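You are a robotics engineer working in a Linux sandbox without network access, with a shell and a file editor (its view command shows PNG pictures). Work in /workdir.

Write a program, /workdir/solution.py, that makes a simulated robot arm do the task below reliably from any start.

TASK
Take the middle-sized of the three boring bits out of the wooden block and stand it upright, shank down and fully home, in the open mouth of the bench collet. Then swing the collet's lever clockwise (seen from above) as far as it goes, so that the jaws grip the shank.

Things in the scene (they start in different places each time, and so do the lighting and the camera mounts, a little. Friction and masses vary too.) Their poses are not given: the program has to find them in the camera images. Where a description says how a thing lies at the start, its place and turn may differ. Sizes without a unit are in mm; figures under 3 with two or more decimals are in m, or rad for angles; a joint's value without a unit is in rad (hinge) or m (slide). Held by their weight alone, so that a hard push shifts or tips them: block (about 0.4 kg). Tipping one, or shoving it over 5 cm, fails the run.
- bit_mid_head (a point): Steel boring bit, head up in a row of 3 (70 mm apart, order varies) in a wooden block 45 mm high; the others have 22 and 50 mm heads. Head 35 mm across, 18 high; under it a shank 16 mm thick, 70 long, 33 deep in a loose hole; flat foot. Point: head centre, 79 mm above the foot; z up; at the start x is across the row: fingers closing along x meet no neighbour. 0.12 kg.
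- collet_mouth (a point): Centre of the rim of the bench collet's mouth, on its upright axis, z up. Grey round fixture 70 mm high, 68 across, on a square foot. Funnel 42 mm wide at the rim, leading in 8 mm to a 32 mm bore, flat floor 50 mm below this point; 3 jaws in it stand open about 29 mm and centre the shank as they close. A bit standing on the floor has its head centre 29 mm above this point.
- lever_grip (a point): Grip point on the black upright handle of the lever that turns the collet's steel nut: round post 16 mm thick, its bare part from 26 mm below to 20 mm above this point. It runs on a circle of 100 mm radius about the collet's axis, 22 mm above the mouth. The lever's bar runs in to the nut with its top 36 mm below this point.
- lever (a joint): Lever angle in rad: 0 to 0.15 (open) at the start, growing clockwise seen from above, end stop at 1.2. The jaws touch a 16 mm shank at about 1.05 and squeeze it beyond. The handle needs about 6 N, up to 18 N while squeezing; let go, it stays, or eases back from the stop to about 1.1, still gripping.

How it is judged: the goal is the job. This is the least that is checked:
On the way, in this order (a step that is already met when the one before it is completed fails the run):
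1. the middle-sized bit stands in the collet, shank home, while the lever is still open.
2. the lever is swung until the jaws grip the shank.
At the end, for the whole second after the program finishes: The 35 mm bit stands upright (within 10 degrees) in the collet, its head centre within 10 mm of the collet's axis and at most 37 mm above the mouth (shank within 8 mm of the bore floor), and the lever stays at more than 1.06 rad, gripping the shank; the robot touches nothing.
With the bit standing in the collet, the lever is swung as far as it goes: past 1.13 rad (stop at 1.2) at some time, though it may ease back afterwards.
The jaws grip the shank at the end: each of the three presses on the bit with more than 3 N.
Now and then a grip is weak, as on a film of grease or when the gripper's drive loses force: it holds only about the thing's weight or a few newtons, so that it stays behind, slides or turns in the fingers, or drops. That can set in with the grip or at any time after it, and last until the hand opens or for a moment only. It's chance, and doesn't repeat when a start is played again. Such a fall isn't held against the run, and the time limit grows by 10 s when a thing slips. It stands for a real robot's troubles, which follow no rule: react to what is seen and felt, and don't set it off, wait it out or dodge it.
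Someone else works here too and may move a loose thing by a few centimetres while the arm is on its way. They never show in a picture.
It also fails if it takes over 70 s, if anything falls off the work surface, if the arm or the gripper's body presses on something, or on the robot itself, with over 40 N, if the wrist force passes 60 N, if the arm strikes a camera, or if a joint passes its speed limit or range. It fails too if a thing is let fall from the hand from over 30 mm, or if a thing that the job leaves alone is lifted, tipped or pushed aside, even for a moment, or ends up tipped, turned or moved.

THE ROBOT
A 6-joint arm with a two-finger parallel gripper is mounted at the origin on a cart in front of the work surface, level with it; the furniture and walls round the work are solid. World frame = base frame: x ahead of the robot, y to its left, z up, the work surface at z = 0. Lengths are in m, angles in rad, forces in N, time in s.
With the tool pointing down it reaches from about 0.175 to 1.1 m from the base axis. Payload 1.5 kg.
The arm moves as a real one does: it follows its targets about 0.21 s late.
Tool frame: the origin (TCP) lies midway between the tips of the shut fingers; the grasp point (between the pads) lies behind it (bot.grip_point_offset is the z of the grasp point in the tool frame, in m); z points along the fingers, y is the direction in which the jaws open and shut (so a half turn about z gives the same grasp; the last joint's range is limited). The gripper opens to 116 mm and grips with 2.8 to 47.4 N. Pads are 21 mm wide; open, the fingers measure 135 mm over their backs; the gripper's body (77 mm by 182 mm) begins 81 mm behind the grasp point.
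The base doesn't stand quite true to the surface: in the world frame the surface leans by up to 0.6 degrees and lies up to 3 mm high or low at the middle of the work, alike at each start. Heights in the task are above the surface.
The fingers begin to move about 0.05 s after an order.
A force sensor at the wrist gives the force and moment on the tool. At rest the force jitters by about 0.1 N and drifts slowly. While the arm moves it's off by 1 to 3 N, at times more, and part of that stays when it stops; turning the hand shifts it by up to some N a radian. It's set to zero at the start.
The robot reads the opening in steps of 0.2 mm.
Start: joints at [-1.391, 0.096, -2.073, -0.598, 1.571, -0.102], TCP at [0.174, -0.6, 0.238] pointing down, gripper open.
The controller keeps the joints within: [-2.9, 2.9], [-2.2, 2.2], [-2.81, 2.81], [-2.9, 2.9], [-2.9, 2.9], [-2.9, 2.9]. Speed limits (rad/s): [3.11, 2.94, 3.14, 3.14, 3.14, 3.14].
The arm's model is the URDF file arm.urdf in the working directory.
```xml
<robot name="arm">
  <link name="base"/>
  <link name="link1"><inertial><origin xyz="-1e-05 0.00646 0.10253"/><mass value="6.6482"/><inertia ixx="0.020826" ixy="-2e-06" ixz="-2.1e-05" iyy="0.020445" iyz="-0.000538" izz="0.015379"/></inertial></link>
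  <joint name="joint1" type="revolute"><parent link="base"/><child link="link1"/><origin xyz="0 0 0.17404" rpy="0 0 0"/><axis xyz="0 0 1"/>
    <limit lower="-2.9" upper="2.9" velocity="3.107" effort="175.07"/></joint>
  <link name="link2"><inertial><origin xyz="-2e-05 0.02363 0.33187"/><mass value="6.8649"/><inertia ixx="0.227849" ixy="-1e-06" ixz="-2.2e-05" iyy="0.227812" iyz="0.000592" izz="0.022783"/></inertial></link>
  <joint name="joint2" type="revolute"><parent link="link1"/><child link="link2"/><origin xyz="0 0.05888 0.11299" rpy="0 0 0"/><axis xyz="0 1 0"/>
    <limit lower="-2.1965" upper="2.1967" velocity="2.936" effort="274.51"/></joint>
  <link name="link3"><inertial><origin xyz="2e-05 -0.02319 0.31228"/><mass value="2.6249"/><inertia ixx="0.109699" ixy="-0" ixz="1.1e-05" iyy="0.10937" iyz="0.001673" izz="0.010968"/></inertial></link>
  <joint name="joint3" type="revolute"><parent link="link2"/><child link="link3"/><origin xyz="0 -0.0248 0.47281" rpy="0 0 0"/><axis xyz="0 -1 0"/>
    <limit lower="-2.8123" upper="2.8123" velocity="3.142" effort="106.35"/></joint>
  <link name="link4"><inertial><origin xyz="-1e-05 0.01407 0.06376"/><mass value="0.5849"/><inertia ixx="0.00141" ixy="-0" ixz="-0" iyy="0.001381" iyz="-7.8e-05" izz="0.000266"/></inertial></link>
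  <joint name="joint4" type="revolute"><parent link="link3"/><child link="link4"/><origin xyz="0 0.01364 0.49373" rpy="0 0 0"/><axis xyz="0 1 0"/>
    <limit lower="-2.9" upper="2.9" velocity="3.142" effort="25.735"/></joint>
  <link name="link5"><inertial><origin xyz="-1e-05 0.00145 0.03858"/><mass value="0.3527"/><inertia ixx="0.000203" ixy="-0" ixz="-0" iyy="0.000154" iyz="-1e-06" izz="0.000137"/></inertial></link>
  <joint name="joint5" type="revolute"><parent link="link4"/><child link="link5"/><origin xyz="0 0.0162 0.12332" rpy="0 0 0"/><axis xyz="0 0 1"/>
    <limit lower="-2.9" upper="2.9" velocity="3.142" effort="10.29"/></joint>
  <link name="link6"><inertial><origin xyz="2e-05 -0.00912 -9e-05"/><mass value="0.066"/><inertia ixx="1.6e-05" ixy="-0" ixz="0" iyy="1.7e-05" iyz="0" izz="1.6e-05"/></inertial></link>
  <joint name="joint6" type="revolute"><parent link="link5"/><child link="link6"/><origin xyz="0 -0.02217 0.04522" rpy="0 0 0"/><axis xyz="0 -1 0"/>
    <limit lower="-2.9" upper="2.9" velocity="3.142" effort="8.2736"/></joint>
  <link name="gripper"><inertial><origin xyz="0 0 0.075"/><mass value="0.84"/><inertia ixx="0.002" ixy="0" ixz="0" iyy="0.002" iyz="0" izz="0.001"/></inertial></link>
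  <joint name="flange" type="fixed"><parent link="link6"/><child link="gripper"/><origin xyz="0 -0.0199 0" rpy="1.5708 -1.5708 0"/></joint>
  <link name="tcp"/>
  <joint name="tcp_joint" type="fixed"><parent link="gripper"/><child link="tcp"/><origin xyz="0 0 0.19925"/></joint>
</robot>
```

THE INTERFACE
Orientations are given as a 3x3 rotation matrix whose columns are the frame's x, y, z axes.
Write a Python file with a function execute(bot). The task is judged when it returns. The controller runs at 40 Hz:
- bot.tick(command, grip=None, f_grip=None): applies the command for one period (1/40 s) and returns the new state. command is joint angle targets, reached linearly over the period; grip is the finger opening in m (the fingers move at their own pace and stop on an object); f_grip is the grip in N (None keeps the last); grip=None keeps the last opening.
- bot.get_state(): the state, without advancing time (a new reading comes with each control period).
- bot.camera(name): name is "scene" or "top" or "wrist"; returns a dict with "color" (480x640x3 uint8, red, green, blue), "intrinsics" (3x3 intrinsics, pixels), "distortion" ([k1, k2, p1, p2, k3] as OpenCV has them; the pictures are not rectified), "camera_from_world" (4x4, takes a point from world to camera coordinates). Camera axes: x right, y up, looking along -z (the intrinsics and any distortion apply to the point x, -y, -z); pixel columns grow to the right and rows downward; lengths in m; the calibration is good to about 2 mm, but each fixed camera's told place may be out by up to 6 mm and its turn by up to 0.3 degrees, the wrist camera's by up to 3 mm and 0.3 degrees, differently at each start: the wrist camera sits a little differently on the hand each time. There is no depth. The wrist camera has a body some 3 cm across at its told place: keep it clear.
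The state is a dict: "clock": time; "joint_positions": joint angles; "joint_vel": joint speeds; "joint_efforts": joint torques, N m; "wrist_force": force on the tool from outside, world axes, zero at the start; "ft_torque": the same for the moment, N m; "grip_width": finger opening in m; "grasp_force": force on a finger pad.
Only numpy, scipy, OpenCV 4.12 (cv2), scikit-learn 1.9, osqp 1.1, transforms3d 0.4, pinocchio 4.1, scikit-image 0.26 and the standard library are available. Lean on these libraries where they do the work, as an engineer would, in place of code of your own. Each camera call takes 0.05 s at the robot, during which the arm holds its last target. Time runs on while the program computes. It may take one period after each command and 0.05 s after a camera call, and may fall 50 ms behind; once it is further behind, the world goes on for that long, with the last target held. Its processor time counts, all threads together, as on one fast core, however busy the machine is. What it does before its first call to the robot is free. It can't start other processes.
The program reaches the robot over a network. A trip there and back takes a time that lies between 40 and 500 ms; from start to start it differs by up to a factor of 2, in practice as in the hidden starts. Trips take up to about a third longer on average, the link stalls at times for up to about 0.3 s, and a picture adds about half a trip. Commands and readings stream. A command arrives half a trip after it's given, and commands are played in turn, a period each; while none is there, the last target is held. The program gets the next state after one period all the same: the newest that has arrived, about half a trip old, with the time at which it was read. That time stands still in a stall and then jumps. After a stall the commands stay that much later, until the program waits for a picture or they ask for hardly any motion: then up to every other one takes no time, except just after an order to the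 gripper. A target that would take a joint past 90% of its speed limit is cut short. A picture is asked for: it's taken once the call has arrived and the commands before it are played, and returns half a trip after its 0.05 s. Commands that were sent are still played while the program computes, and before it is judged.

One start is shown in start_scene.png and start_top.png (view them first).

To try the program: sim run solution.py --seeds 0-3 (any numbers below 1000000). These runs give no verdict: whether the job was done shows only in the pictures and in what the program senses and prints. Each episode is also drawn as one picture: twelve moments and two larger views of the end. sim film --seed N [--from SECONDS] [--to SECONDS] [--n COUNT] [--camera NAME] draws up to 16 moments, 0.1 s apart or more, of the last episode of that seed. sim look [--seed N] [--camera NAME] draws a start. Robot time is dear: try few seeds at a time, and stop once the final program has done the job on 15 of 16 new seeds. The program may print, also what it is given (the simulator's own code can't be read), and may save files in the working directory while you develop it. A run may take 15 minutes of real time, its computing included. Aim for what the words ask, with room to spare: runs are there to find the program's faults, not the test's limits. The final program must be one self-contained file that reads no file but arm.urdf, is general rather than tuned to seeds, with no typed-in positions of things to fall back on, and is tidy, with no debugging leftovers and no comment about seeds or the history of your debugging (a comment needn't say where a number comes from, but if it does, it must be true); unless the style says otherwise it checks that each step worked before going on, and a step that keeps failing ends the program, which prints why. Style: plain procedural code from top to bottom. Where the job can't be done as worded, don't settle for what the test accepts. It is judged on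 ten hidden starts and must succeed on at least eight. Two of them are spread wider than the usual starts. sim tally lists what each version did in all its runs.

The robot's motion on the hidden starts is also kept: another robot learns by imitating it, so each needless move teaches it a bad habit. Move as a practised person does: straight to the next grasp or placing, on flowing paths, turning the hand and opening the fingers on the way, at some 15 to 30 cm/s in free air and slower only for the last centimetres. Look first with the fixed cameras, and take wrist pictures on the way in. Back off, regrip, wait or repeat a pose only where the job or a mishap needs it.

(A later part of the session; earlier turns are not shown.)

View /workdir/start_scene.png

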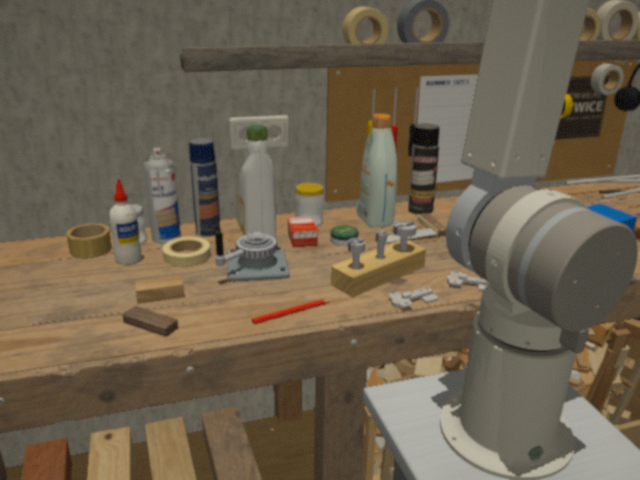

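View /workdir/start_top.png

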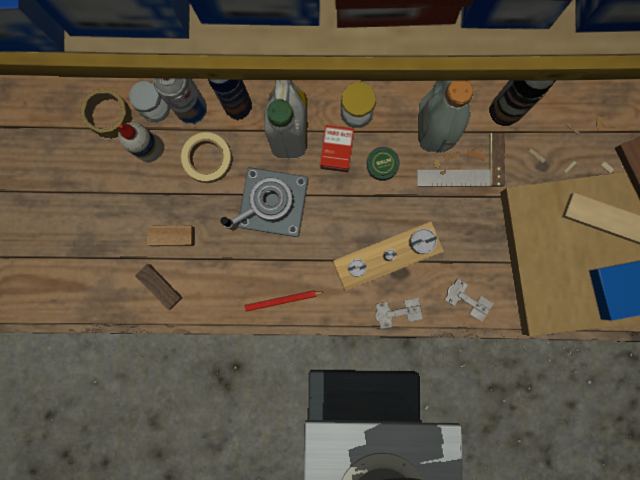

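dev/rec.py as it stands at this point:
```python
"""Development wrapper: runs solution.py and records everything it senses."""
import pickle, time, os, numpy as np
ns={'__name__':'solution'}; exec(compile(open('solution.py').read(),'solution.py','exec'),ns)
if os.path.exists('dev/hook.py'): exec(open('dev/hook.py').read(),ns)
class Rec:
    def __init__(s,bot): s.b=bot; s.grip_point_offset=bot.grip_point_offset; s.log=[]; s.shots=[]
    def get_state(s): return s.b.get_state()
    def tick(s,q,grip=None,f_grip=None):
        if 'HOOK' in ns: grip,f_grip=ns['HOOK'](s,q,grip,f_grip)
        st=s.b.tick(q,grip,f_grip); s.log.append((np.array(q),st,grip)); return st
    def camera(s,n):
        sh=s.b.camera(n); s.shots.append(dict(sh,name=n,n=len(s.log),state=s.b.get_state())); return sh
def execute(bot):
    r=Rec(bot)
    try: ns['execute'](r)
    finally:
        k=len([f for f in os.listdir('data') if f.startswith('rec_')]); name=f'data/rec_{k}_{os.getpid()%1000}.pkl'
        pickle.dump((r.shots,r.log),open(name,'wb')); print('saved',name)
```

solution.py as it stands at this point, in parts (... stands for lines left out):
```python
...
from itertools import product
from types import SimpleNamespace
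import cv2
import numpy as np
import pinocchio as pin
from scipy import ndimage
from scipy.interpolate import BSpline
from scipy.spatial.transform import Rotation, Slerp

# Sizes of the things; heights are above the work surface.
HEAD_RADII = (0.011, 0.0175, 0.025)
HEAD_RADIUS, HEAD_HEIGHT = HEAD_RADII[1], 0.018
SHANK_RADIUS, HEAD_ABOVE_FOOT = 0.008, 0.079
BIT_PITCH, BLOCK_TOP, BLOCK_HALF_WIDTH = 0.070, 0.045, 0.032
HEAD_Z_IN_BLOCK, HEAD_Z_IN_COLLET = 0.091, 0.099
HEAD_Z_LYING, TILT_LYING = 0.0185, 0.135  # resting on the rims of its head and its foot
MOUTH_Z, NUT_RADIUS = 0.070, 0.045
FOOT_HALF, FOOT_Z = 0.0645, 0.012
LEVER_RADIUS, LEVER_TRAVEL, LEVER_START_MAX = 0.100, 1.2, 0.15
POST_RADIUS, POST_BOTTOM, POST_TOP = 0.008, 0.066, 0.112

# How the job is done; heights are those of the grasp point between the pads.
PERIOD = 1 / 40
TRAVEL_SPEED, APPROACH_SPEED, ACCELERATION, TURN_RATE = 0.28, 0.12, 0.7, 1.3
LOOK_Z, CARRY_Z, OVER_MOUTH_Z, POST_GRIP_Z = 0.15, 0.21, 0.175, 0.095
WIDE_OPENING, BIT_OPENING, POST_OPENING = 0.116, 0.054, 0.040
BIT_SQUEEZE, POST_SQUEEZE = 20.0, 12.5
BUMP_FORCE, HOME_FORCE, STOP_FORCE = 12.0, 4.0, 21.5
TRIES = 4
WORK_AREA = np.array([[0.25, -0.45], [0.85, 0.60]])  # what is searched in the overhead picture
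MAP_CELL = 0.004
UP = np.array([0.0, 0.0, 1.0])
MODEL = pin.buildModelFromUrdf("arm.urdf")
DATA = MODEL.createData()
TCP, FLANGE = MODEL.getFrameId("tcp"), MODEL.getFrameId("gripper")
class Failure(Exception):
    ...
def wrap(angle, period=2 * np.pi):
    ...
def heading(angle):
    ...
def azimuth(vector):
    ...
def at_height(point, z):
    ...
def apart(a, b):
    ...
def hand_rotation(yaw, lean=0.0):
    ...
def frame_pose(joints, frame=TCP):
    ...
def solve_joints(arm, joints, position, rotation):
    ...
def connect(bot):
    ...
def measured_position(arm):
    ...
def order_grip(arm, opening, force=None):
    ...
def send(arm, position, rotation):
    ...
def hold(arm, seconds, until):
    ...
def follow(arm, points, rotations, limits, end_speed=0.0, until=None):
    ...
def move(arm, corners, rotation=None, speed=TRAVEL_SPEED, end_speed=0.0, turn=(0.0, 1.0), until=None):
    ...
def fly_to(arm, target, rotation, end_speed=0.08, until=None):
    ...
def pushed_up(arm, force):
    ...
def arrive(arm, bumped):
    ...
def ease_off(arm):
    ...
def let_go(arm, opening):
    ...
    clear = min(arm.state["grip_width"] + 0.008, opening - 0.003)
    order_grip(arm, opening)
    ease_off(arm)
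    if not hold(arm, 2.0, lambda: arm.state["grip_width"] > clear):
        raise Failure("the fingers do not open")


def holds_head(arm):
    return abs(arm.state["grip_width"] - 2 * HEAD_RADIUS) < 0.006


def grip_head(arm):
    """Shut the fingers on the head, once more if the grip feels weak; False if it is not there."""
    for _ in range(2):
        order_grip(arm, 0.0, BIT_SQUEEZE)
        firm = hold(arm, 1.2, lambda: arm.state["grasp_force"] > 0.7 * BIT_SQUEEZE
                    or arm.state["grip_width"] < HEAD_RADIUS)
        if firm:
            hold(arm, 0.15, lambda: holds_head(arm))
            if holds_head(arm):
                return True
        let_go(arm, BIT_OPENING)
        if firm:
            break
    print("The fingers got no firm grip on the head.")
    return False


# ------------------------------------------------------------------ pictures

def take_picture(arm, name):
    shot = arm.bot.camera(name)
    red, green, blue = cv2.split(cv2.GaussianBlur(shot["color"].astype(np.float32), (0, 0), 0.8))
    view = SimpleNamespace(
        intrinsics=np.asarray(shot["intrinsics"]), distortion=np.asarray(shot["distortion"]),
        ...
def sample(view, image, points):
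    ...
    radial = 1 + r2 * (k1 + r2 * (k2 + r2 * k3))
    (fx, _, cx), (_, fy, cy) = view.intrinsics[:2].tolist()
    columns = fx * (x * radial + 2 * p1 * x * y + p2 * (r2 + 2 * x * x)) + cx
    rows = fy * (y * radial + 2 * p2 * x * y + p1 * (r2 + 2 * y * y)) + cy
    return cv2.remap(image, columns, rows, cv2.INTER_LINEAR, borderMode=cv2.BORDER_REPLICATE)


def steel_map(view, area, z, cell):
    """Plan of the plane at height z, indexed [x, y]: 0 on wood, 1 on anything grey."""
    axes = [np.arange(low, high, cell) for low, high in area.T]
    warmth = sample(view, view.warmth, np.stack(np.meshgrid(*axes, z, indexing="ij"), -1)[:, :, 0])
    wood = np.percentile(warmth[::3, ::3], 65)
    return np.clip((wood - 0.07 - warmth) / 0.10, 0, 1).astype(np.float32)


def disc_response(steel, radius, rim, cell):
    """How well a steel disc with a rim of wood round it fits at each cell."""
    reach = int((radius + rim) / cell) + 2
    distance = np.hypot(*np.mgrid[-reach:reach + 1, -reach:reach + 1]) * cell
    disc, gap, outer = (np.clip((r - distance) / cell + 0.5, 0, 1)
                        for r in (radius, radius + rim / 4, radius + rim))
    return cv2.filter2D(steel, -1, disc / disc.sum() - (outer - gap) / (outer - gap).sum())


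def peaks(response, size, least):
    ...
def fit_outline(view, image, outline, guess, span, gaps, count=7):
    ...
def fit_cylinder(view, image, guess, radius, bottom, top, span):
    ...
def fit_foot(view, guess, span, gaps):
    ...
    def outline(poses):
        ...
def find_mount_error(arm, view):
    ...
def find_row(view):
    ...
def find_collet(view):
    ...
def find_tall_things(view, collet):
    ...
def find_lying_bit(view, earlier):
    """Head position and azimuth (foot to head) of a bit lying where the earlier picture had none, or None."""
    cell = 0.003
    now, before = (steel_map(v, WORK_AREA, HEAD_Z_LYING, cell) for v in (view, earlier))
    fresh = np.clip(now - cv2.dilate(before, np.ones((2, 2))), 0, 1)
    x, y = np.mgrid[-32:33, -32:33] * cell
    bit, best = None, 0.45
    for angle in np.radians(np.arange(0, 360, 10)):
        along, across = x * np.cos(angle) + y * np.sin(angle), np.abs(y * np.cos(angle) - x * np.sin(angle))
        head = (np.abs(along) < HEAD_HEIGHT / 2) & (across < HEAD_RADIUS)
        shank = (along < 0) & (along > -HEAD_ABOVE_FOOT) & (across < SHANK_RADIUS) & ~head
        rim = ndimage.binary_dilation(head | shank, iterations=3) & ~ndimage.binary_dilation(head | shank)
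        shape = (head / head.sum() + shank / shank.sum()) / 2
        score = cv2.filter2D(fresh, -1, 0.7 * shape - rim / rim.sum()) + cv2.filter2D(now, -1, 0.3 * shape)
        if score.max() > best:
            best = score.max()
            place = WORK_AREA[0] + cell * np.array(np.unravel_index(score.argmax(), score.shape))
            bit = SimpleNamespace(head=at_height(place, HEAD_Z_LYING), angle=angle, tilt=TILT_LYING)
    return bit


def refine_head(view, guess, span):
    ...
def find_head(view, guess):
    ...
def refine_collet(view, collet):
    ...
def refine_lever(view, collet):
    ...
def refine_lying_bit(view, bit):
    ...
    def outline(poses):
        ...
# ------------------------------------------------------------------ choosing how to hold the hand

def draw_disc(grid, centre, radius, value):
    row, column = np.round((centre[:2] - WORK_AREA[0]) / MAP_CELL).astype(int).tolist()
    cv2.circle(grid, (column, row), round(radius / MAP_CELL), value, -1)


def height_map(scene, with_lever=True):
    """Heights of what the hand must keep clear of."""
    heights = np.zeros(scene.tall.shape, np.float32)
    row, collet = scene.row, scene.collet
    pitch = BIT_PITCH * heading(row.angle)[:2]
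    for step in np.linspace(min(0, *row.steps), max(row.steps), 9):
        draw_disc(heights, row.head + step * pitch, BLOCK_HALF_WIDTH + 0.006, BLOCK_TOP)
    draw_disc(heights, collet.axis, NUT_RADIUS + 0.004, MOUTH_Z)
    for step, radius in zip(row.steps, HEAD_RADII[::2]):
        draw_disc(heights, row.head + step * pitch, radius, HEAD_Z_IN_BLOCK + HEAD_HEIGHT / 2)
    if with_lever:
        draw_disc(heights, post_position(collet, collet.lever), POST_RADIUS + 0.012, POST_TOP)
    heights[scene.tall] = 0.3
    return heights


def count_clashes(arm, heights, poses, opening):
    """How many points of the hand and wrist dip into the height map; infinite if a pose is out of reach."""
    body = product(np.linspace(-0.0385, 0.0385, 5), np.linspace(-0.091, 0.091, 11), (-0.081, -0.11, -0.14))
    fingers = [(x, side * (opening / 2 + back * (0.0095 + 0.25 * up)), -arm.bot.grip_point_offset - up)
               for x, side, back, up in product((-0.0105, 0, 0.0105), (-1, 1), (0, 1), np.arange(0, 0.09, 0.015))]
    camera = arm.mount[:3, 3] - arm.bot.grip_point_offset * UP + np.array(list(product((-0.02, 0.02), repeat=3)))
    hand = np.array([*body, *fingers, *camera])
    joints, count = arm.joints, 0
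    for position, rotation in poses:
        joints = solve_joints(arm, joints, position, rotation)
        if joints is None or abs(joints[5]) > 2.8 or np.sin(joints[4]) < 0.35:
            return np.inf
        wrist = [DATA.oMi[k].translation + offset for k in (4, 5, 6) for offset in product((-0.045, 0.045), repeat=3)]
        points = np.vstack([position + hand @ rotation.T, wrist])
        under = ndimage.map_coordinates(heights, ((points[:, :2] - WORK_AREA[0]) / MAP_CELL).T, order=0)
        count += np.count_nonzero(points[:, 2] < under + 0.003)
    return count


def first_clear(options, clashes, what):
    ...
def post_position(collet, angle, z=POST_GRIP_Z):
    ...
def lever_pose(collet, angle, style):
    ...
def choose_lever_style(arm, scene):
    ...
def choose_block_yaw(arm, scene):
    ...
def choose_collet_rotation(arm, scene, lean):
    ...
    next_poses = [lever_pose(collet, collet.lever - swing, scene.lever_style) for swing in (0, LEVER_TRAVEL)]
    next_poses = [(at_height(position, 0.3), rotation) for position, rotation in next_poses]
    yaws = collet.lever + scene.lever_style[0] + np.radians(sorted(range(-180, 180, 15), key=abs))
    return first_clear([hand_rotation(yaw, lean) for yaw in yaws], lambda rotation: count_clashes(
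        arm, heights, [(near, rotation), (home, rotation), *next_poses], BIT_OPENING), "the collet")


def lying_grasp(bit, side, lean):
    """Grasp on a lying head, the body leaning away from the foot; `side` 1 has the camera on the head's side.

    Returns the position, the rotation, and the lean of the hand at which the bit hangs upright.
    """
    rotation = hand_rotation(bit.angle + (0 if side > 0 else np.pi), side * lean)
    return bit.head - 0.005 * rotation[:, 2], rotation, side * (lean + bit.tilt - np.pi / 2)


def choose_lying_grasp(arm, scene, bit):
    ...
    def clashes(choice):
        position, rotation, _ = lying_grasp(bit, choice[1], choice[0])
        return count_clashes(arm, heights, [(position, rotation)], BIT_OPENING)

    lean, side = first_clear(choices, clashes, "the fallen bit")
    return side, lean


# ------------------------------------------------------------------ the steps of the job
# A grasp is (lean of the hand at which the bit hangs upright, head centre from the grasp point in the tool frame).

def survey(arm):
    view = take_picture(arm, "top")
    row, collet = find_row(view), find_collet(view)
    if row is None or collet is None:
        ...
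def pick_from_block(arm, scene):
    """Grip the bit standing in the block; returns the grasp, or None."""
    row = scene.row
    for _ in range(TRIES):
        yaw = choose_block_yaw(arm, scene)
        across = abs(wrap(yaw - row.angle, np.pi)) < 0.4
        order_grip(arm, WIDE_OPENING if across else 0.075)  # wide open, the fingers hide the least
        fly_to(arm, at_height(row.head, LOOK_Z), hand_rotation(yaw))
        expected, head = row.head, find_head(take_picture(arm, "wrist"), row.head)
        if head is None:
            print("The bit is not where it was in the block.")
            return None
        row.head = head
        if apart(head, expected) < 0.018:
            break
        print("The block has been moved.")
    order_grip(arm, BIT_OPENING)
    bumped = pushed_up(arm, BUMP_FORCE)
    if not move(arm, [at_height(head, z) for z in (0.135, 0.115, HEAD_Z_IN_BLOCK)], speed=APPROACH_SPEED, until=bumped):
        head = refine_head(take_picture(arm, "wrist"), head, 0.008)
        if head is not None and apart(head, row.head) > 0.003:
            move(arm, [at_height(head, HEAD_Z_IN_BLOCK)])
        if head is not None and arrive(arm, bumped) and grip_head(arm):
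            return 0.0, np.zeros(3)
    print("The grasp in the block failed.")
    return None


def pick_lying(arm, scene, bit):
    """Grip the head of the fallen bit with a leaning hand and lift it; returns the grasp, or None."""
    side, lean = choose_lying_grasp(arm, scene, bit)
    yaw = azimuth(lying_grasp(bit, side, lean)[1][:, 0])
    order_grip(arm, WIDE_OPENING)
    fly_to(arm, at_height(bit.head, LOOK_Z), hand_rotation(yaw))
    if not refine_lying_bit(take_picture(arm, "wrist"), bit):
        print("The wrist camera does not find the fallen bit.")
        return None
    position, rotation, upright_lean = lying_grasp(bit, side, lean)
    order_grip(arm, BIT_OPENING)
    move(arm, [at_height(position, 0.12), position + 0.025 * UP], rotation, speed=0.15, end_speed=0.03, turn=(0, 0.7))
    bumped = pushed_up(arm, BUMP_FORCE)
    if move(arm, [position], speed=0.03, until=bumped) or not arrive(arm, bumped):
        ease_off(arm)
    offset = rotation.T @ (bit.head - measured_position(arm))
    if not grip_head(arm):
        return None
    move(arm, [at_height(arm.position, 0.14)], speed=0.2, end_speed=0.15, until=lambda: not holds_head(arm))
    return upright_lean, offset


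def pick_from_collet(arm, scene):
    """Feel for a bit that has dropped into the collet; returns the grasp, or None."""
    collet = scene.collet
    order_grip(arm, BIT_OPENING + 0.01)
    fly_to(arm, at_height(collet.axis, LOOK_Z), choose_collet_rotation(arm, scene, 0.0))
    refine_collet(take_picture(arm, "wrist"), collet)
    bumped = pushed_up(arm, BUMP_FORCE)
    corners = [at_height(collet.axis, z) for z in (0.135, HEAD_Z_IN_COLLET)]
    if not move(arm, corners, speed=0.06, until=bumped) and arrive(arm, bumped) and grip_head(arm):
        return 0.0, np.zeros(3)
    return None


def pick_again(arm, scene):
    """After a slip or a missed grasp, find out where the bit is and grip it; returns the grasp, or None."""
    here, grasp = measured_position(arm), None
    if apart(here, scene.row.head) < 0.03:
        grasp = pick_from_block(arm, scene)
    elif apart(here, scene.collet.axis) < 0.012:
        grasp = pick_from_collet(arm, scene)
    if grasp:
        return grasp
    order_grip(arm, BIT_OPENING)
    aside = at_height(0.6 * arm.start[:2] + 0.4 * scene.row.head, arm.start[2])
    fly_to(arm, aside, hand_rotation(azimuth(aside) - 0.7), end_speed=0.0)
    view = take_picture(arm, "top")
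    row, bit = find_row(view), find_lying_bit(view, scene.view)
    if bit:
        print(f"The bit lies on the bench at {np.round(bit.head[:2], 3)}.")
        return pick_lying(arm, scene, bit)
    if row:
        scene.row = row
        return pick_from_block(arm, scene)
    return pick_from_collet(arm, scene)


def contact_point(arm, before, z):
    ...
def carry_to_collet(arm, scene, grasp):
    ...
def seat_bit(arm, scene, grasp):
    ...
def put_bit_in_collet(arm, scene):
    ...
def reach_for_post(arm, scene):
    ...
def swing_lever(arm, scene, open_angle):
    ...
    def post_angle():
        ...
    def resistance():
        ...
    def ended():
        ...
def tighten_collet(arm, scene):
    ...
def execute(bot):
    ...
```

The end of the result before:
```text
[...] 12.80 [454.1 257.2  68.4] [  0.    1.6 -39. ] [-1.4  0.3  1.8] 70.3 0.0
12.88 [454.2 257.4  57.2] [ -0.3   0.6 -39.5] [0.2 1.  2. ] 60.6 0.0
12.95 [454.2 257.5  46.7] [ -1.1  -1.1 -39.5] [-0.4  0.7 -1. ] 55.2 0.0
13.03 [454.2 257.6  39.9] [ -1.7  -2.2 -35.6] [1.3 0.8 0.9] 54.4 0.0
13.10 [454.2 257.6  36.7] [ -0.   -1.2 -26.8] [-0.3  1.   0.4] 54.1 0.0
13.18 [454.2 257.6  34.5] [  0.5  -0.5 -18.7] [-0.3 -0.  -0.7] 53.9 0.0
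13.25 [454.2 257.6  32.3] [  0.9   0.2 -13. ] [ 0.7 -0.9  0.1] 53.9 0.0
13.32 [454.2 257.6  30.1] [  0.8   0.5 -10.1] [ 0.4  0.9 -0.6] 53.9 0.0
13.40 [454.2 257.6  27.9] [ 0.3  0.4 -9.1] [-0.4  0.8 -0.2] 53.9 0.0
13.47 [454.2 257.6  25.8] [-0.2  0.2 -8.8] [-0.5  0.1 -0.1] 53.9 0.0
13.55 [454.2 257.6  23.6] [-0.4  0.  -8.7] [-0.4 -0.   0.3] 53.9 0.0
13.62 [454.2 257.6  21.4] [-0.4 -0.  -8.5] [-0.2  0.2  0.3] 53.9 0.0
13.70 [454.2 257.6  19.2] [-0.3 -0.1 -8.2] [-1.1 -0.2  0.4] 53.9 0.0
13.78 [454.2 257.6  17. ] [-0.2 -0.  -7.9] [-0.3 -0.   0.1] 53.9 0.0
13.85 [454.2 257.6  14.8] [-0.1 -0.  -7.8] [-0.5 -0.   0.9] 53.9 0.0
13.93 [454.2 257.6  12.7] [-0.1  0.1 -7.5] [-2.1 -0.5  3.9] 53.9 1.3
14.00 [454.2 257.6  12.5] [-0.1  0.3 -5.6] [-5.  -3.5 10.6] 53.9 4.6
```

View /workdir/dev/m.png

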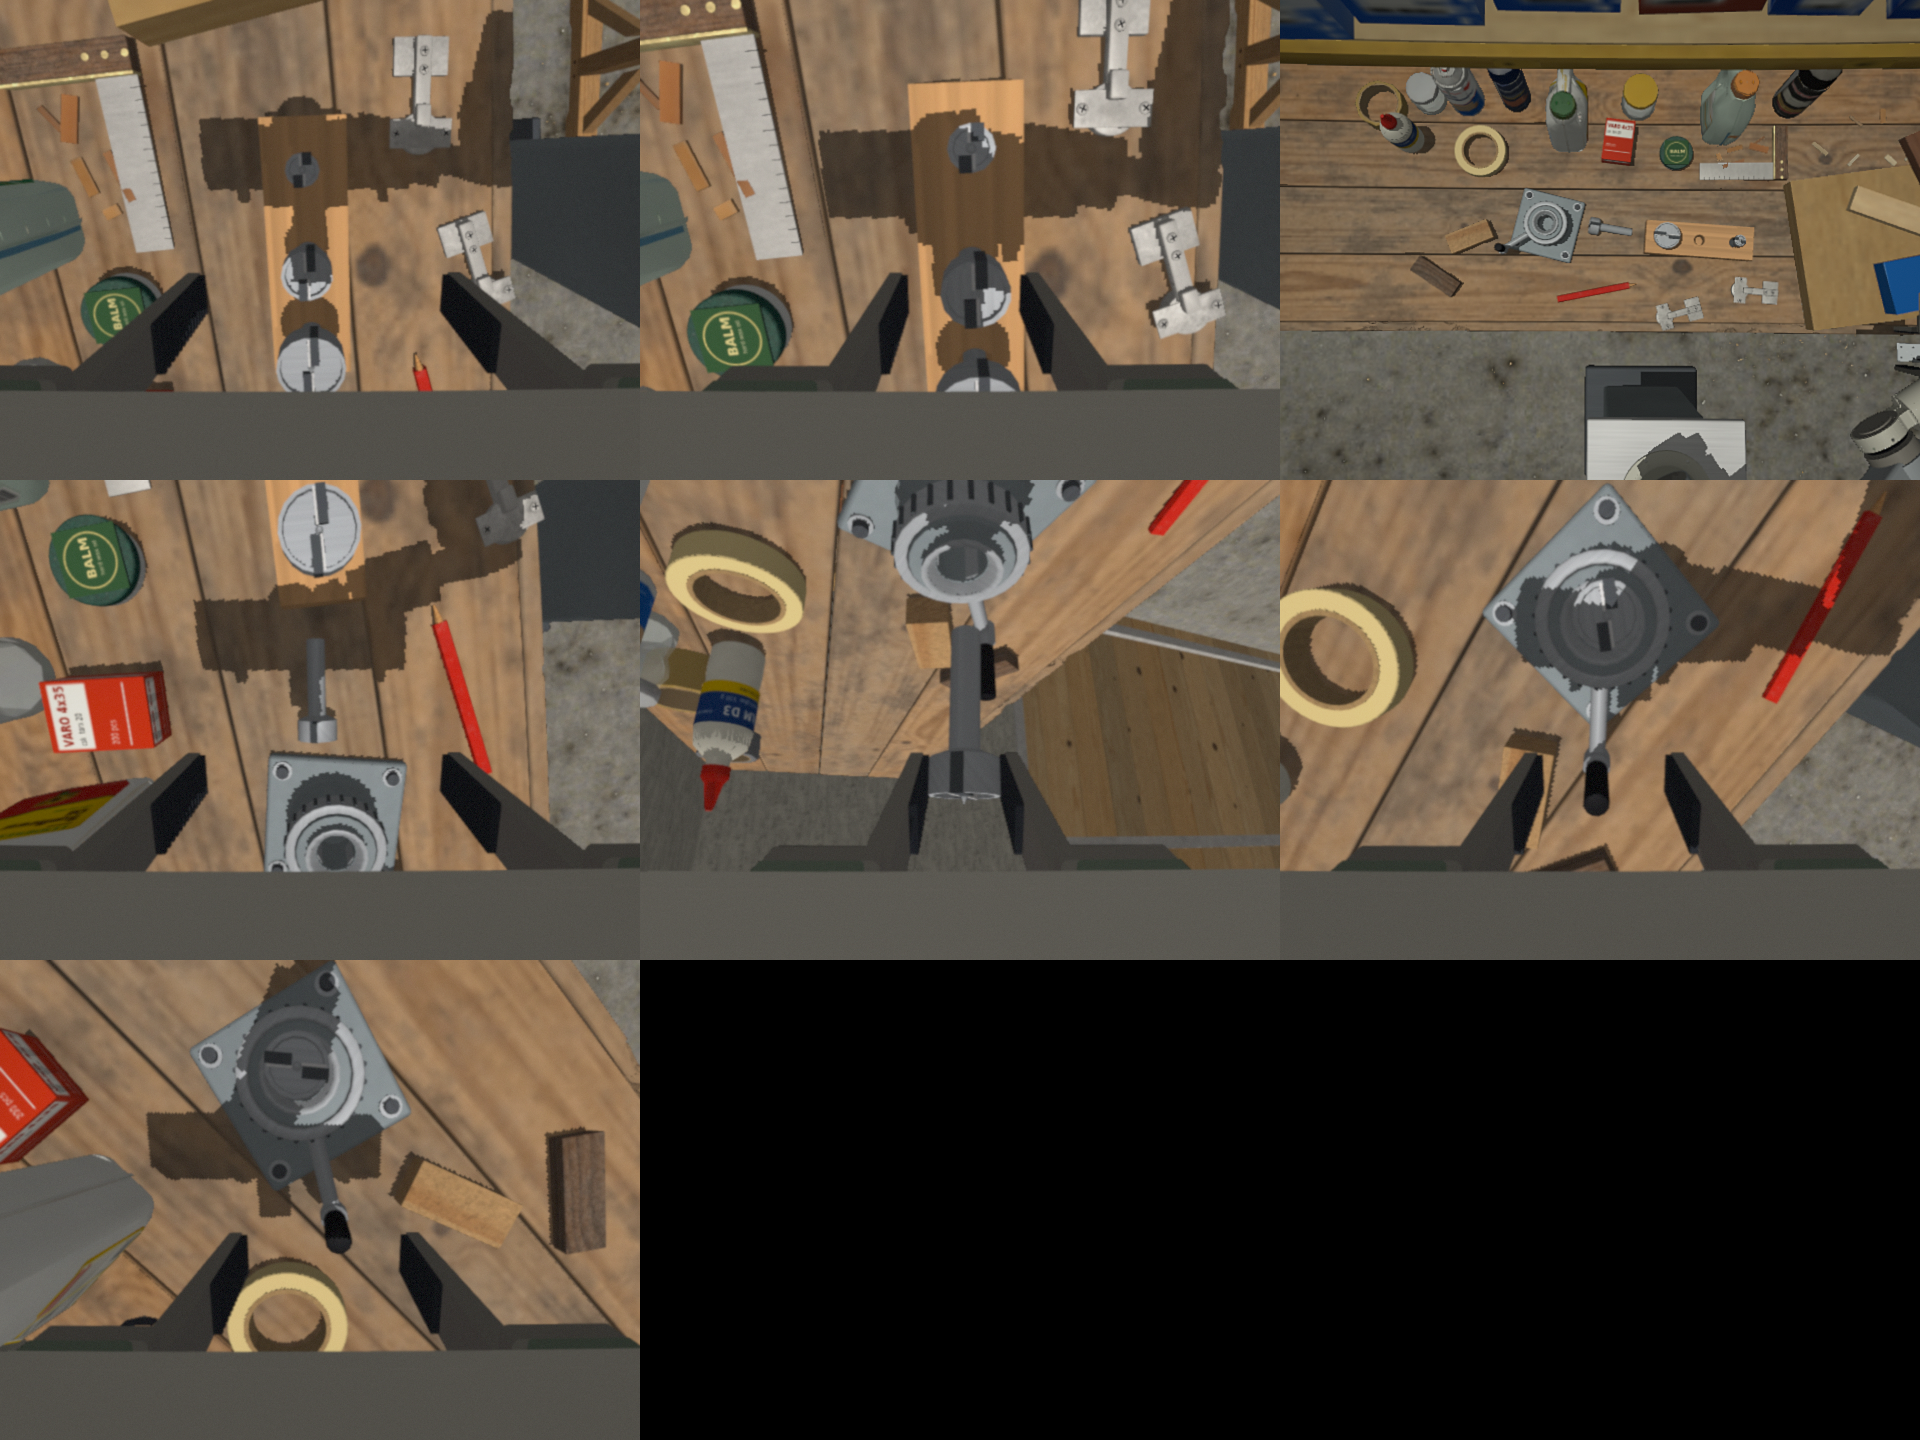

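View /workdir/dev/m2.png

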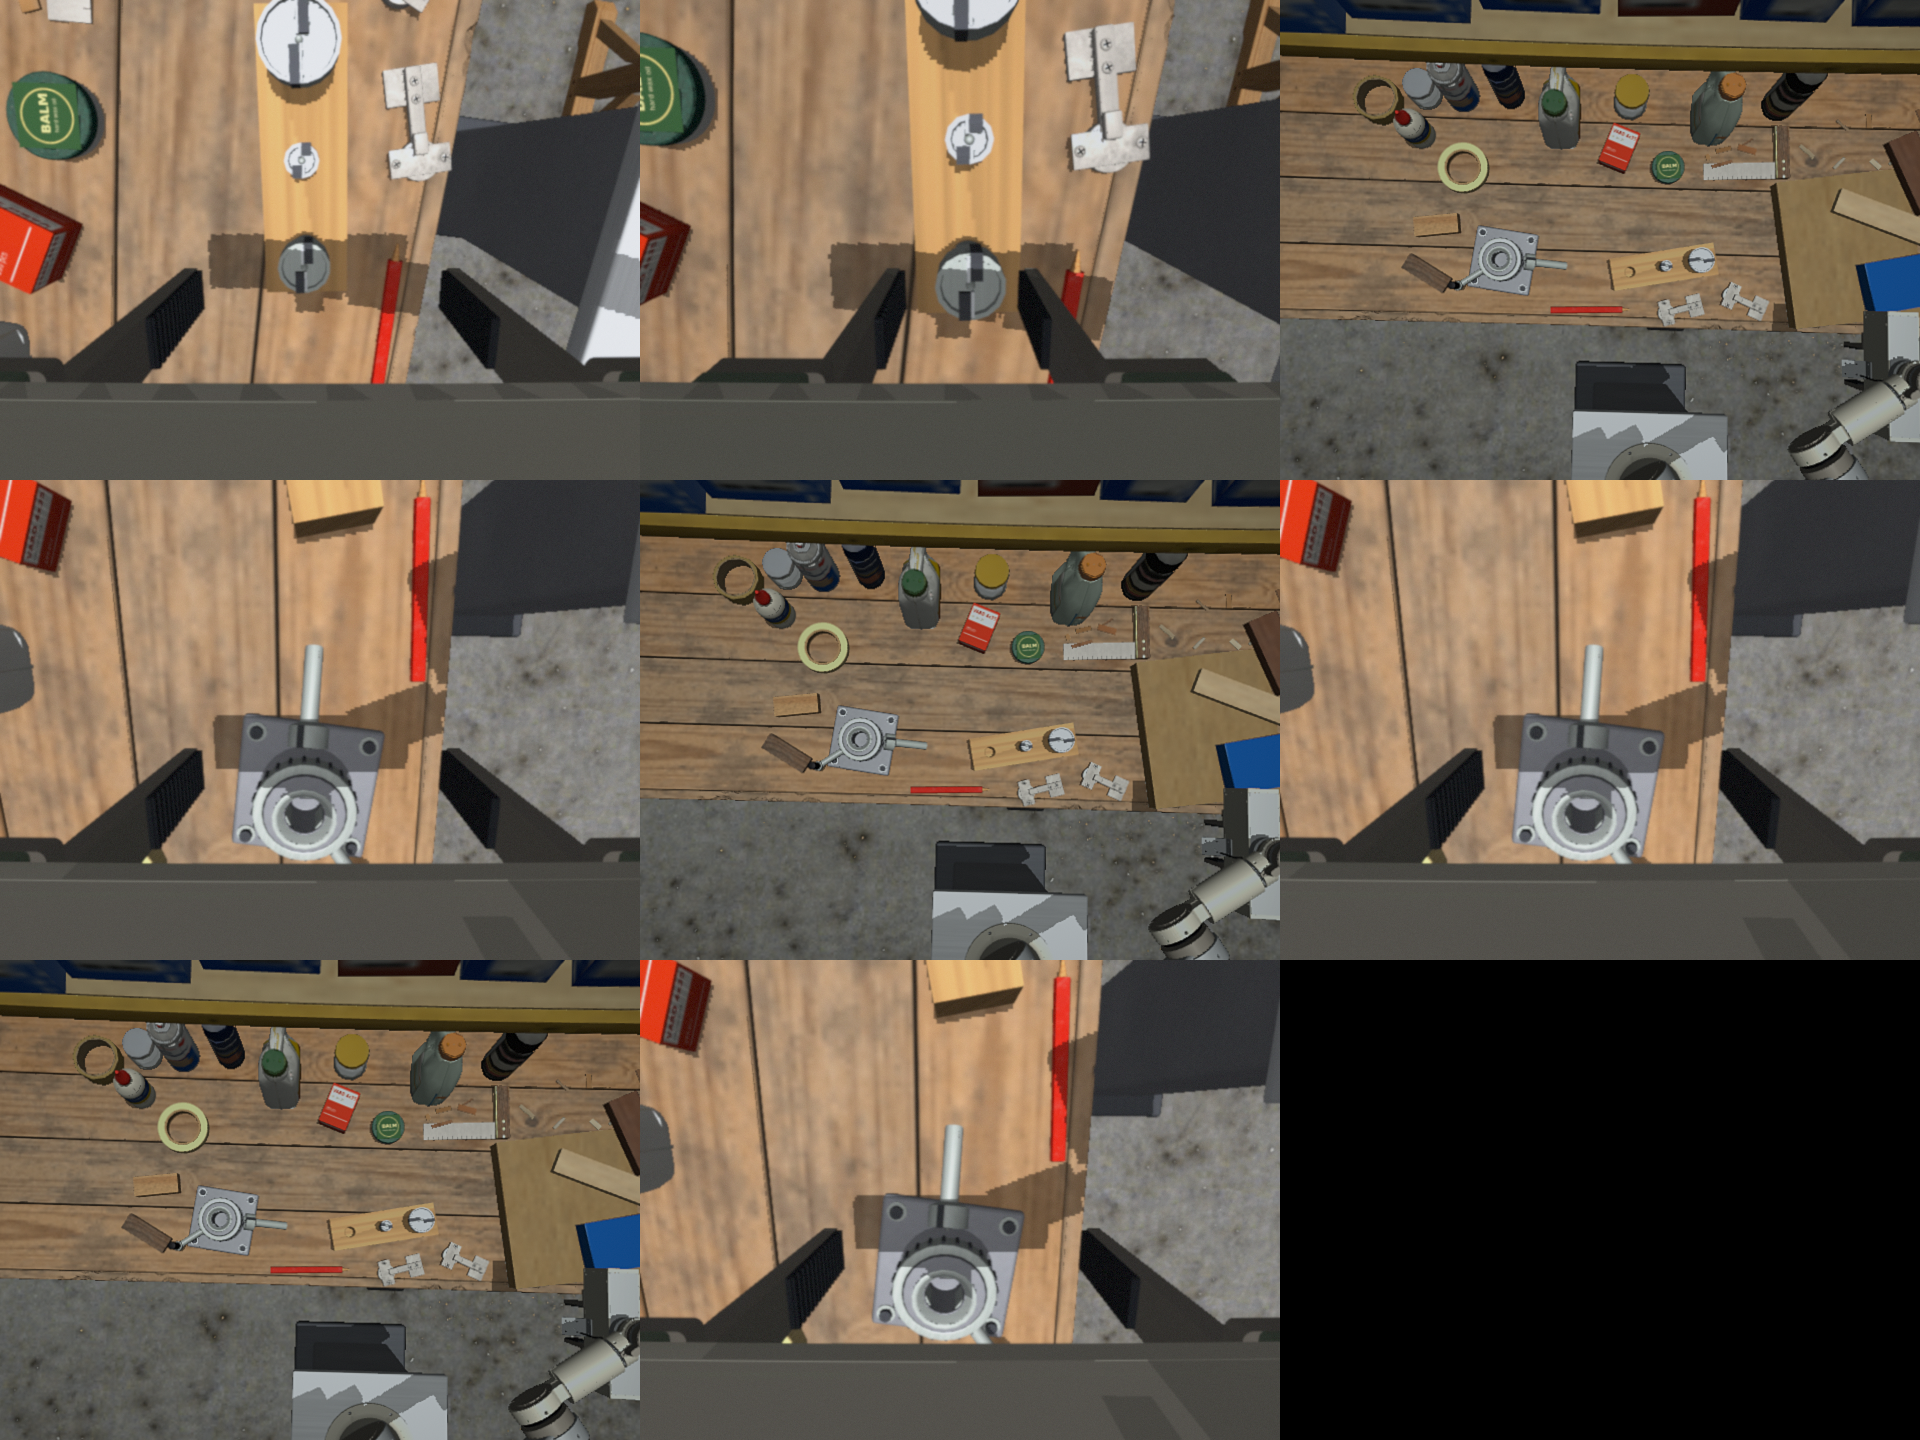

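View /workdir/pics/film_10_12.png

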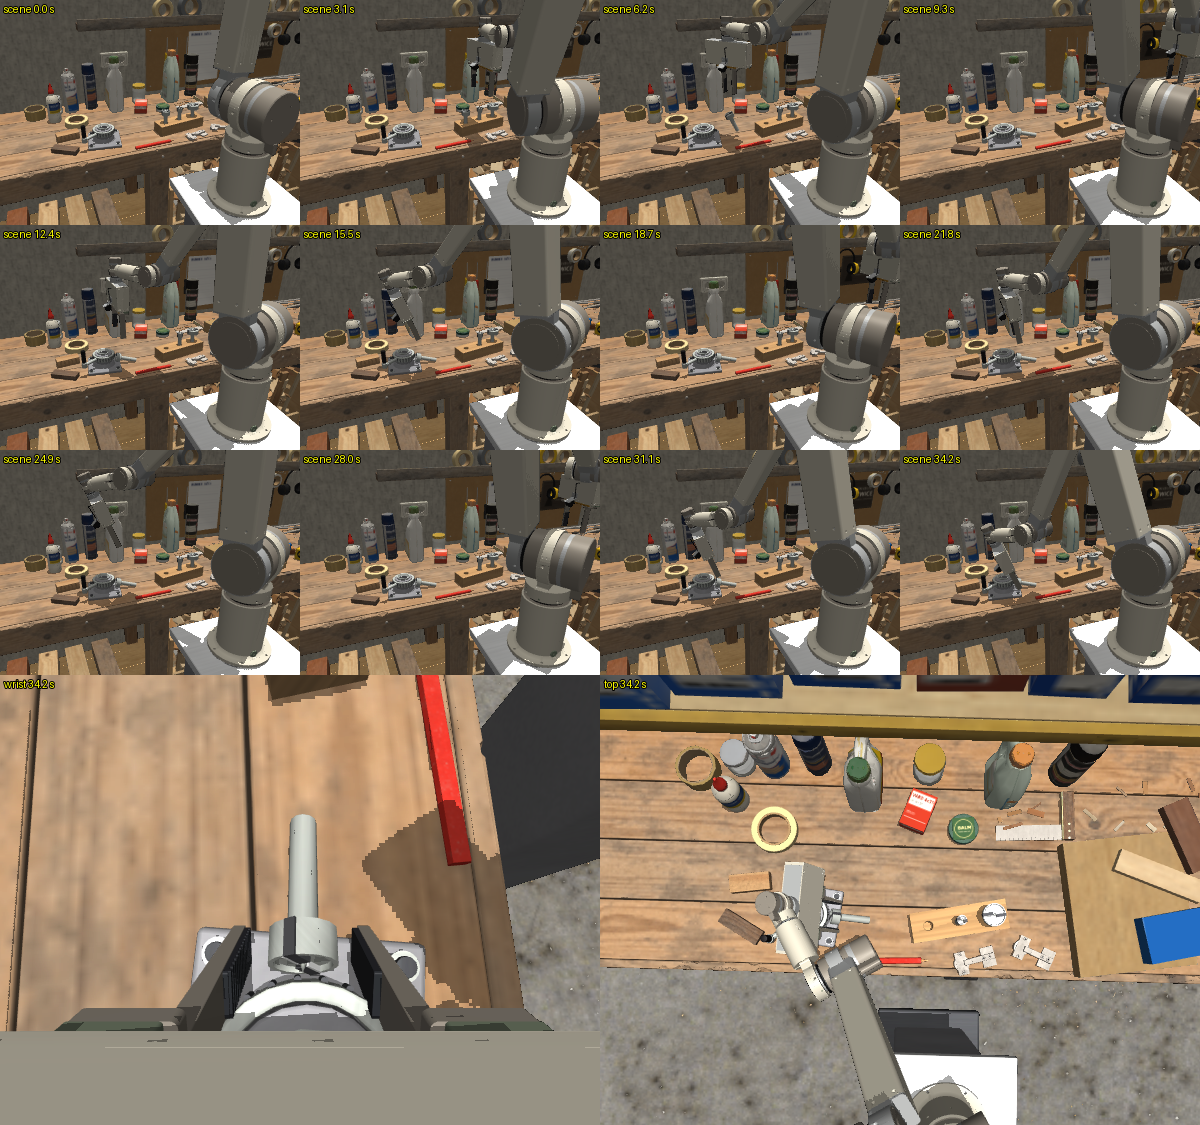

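```bash
cd /workdir; python3 - <<'E'
s=open('solution.py').read()
def rep(a,b):
    global s
    assert s.count(a)==1,a
    s=s.replace(a,b)
def between(a,b,new):
    global s
    i=s.index(a); j=s.index(b,i); s=s[:i]+new+s[j:]
rep("HEAD_Z_LYING, TILT_LYING = 0.0185, 0.135  # resting on the rims of its head and its foot","HEAD_Z_LYING = 0.0185  # resting on the rims of its head and its foot")
rep("bit = SimpleNamespace(head=at_height(place, HEAD_Z_LYING), angle=angle, tilt=TILT_LYING)","bit = (place, angle)")
rep('''"""Head position and azimuth (foot to head) of a bit lying where the earlier picture had none, or None."""''','''"""(Place of the head, azimuth from foot to head) of a bit that the earlier picture lacks, or None."""''')
rep('''def height_map(scene, with_lever=True):
    """Heights of what the hand must keep clear of."""
    heights = np.zeros(scene.tall.shape, np.float32)
    row, collet = scene.row, scene.collet
''','''def look_up(grid, points):
    return ndimage.map_coordinates(grid, ((np.array(points)[:, :2] - WORK_AREA[0]) / MAP_CELL).T, order=0)


def height_map(scene, with_lever=True):
    """Heights of what the hand must keep clear of."""
    heights = np.zeros(scene.tall.shape, np.float32)
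    row, collet = scene.row, scene.collet
    foot = collet.axis + np.sqrt(2) * FOOT_HALF * heading(collet.turn + np.radians([45, 135, 225, 315]))[:, :2]
    cv2.fillConvexPoly(heights, np.int32(np.round((foot - WORK_AREA[0]) / MAP_CELL)[:, ::-1]), FOOT_Z)
''')
rep('''        under = ndimage.map_coordinates(heights, ((points[:, :2] - WORK_AREA[0]) / MAP_CELL).T, order=0)
        count += np.count_nonzero(points[:, 2] < under + 0.003)''','''        count += np.count_nonzero(points[:, 2] < look_up(heights, points) + 0.003)''')
between("def lying_grasp(","# ------------------------------------------------------------------ the steps",'''def lying_bit(scene, place, angle):
    """Pose of a bit whose head and foot rest on the bench, the collet's foot or the block."""
    ends = [place, place[:2] - 0.07 * heading(angle)[:2]]
    under_head, under_foot = (FOOT_Z if apart(end, scene.collet.axis) < NUT_RADIUS + 0.01 else min(height, BLOCK_TOP)
                              for end, height in zip(ends, look_up(height_map(scene, with_lever=False), ends)))
    head = at_height(place, under_head + HEAD_Z_LYING)
    tilt = np.arcsin((head[2] - under_foot - SHANK_RADIUS) / HEAD_ABOVE_FOOT)
    return SimpleNamespace(head=head, angle=angle, tilt=tilt, flat=under_head == under_foot == 0)


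def lying_grasp(bit, side, lean):
    """Grasp on a lying head, the body leaning away from the foot; `side` 1 has the camera on the head's side.

    Returns the position, the rotation, and the lean of the hand at which the bit hangs upright.
    """
    rotation = hand_rotation(bit.angle + (0 if side > 0 else np.pi), side * lean)
    return bit.head - 0.005 * rotation[:, 2], rotation, side * (lean + bit.tilt - np.pi / 2)


def choose_lying_grasp(arm, scene, bit):
    """(Side, lean) of a clear grasp on the head of a bit lying flat on the bench, or None."""
    heights = height_map(scene)
    sides = (1, -1) if heading(bit.angle) @ arm.rotation[:, 0] > 0 else (-1, 1)
    for lean, side in product(np.radians([42, 32, 52]), sides):
        if bit.flat and count_clashes(arm, heights, [lying_grasp(bit, side, lean)[:2]], BIT_OPENING + 0.01) == 0:
            return side, lean
    return None


def choose_free_spot(arm, scene, bit):
    """The nearest way to lay the bit on bare wood where its head can be gripped."""
    warmth = plan(scene.view, scene.view.warmth, WORK_AREA, 0.0, MAP_CELL)
    bare = (np.abs(warmth - np.percentile(warmth, 65)) < 0.11) & (height_map(scene) == 0)
    roomy = ndimage.distance_transform_edt(ndimage.binary_closing(bare)) * MAP_CELL > 0.06
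    spots = WORK_AREA[0] + 5 * MAP_CELL * np.argwhere(roomy[::5, ::5])
    centre = (scene.row.head + scene.collet.axis) / 2
    for spot, turn in product(sorted(spots, key=lambda spot: apart(spot, centre))[:20], np.radians([0, 45, -45, 90, -90])):
        angle = bit.angle + turn
        laid = lying_bit(scene, spot + 0.03 * heading(angle)[:2], angle)
        if choose_lying_grasp(arm, scene, laid):
            return laid
    raise Failure("there is no free spot for the fallen bit")


''')
between("def steel_map(","def disc_response",'''def plan(view, image, area, z, cell):
    """The image laid out on the plane at height z, indexed [x, y]."""
    axes = [np.arange(low, high, cell) for low, high in area.T]
    return sample(view, image, np.stack(np.meshgrid(*axes, z, indexing="ij"), -1)[:, :, 0])


def steel_map(view, area, z, cell):
    """Plan that is 0 on wood and 1 on anything grey."""
    warmth = plan(view, view.warmth, area, z, cell)
    wood = np.percentile(warmth[::3, ::3], 65)
    return np.clip((wood - 0.07 - warmth) / 0.10, 0, 1).astype(np.float32)


''')
between("def holds_head(","# ------------------------------------------------------------------ pictures",'''def holds(arm, radius=HEAD_RADIUS):
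    return abs(arm.state["grip_width"] - 2 * radius) < 0.006


def grip_bit(arm, radius=HEAD_RADIUS):
    """Shut the fingers on the head or the shank, once more if the grip feels weak; False if it is not there."""
    for _ in range(2):
        order_grip(arm, 0.0, BIT_SQUEEZE)
        shut = hold(arm, 1.2, lambda: arm.state["grasp_force"] > 0.7 * BIT_SQUEEZE or arm.state["grip_width"] < radius)
        if shut and hold(arm, 0.15, lambda: holds(arm, radius)):
            return True
        let_go(arm, 2 * radius + 0.02)
        if shut:
            break
    print("The fingers got no firm grip on the bit.")
    return False


''')
s=s.replace("holds_head(arm)","holds(arm)").replace("grip_head(arm)","grip_bit(arm)")
between("def pick_lying(","def pick_from_collet",'''def look_at_lying_bit(arm, bit, yaw):
    order_grip(arm, 0.08)
    fly_to(arm, at_height(bit.head - 0.02 * heading(bit.angle), LOOK_Z), hand_rotation(yaw))
    found = refine_lying_bit(take_picture(arm, "wrist"), bit)
    if not found:
        print("The wrist camera does not find the fallen bit.")
    return found


def lower_gently(arm, target, rotation, margin, force):
    """Come down onto a target that may not be free, feeling for `force` over the last `margin`."""
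    above = at_height(target, max(0.125, target[2] + margin + 0.01))
    bumped = pushed_up(arm, BUMP_FORCE)
    if not move(arm, [above, target + margin * UP], rotation, APPROACH_SPEED, 0.03, (0, 0.7), bumped):
        bumped = pushed_up(arm, force)
        if not move(arm, [target], speed=0.03, until=bumped) and arrive(arm, bumped):
            return
    ease_off(arm)


def lay_bit_clear(arm, scene, bit):
    """Take a bit that has fallen awkwardly by its shank and lay it on a free spot; returns it, or None."""
    laid = choose_free_spot(arm, scene, bit)
    yaws = [bit.angle + wrap(yaw - bit.angle, np.pi) + np.pi * np.round((yaw - bit.angle) / np.pi) * 0 for yaw in (0,)]
    shank = bit.head - 0.03 * heading(bit.angle)
    shank[2] = max(0.016, shank[2] - 0.03 * np.tan(bit.tilt))
    spot = at_height(laid.head - 0.03 * heading(laid.angle), 0.014)
    heights, turn = height_map(scene), laid.angle - bit.angle
    yaws = sorted((bit.angle, bit.angle + np.pi), key=lambda yaw: -heading(yaw) @ arm.rotation[:, 0])
    yaw = first_clear(yaws, lambda yaw: count_clashes(
        arm, heights, [(shank, hand_rotation(yaw)), (spot + 0.01 * UP, hand_rotation(yaw + turn))], POST_OPENING),
        "the fallen bit")
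    if not look_at_lying_bit(arm, bit, yaw):
        return None
    yaw += wrap(bit.angle - yaw, np.pi)
    order_grip(arm, POST_OPENING)
    lower_gently(arm, at_height(bit.head - 0.03 * heading(bit.angle), shank[2]), hand_rotation(yaw), 0.03, HOME_FORCE)
    if not grip_bit(arm, SHANK_RADIUS):
        return None
    rotation = hand_rotation(yaw + laid.angle - bit.angle)
    if fly_to(arm, at_height(spot, LOOK_Z), rotation, until=lambda: not holds(arm, SHANK_RADIUS)):
        return None
    lower_gently(arm, spot, rotation, 0.04, HOME_FORCE)
    let_go(arm, POST_OPENING)
    return laid


def pick_lying(arm, scene, bit):
    """Grip the head of the fallen bit with a leaning hand and lift it; returns the grasp, or None."""
    if not choose_lying_grasp(arm, scene, bit):
        bit = lay_bit_clear(arm, scene, bit)
    choice = bit and choose_lying_grasp(arm, scene, bit)
    if not choice or not look_at_lying_bit(arm, bit, azimuth(lying_grasp(bit, *choice)[1][:, 0])):
        return None
    position, rotation, upright_lean = lying_grasp(bit, *choice)
    order_grip(arm, BIT_OPENING)
    lower_gently(arm, position, rotation, 0.02, HOME_FORCE)
    offset = rotation.T @ (bit.head - measured_position(arm))
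    if not grip_bit(arm):
        return None
    move(arm, [at_height(arm.position, 0.14)], speed=0.2, end_speed=0.15, until=lambda: not holds(arm))
    return upright_lean, offset


''')
rep('''    yaws = [bit.angle + wrap(yaw - bit.angle, np.pi) + np.pi * np.round((yaw - bit.angle) / np.pi) * 0 for yaw in (0,)]
''','')
rep('''    row, bit = find_row(view), find_lying_bit(view, scene.view)
    if bit:
        print(f"The bit lies on the bench at {np.round(bit.head[:2], 3)}.")
        return pick_lying(arm, scene, bit)
    if row:
        scene.row = row
        return pick_from_block(arm, scene)
''','''    row = find_row(view)
    if row:
        scene.row = row
        return pick_from_block(arm, scene)
    fallen = find_lying_bit(view, scene.view)
    if fallen:
        print(f"The bit has fallen over at {np.round(fallen[0], 3)}.")
        return pick_lying(arm, scene, lying_bit(scene, *fallen))
''')
open('solution.py','w').write(s)
E
sim run dev/rec.py --seeds 12
(cat dev/hook_drop.py; echo "WHEN=lambda d: d[1]>0.03") > dev/hook.py; sim run dev/rec.py --seeds 4,10
```

```text
seed 12: ran (33.67 s, 0.4 s of it while the program computed)
  peaks (forces smoothed over 0.04 s; joint_speed as a share of its limit): {'wrist_N': 27.28, 'joint_speed': 0.89}
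  printed:
    HOOK drop 5.8083
    The bit has slipped from the fingers at 6.3 s.
    The bit has fallen over at [0.451 0.255].
    The bit stands home in the collet at 27.1 s.
    The lever was swung by 1.08 rad, against 25 N at the end.
    Done: let go, the lever rests 0.08 rad short of its stop.
    saved data/rec_8_804.pkl
seed 12 drawn, picture: /workdir/pics/film_11_12.png
1 run
seed 4: ran (31.47 s, 0.37 s of it while the program computed)
  peaks (forces smoothed over 0.04 s; joint_speed as a share of its limit): {'wrist_N': 28.93, 'joint_speed': 0.89}
  printed:
    HOOK drop 4.9583
    The bit has slipped from the fingers at 5.6 s.
    The bit has fallen over at [ 0.457 -0.135].
    The bit stands home in the collet at 24.5 s.
    The lever was swung by 1.18 rad, against 24 N at the end.
    Done: let go, the lever rests 0.09 rad short of its stop.
    saved data/rec_10_826.pkl
seed 10: ran (25.51 s, 0.32 s of it while the program computed)
  peaks (forces smoothed over 0.04 s; joint_speed as a share of its limit): {'wrist_N': 33.13, 'joint_speed': 0.42}
  printed:
    HOOK drop 5.3667
    The bit has slipped from the fingers at 5.8 s.
    The bit has fallen over at [0.577 0.162].
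    Stopped: the wrist camera does not see the collet.
    saved data/rec_9_827.pkl
seed 4 drawn, picture: /workdir/pics/film_13_4.png
seed 10 drawn, picture: /workdir/pics/film_13_10.png
2 run
```

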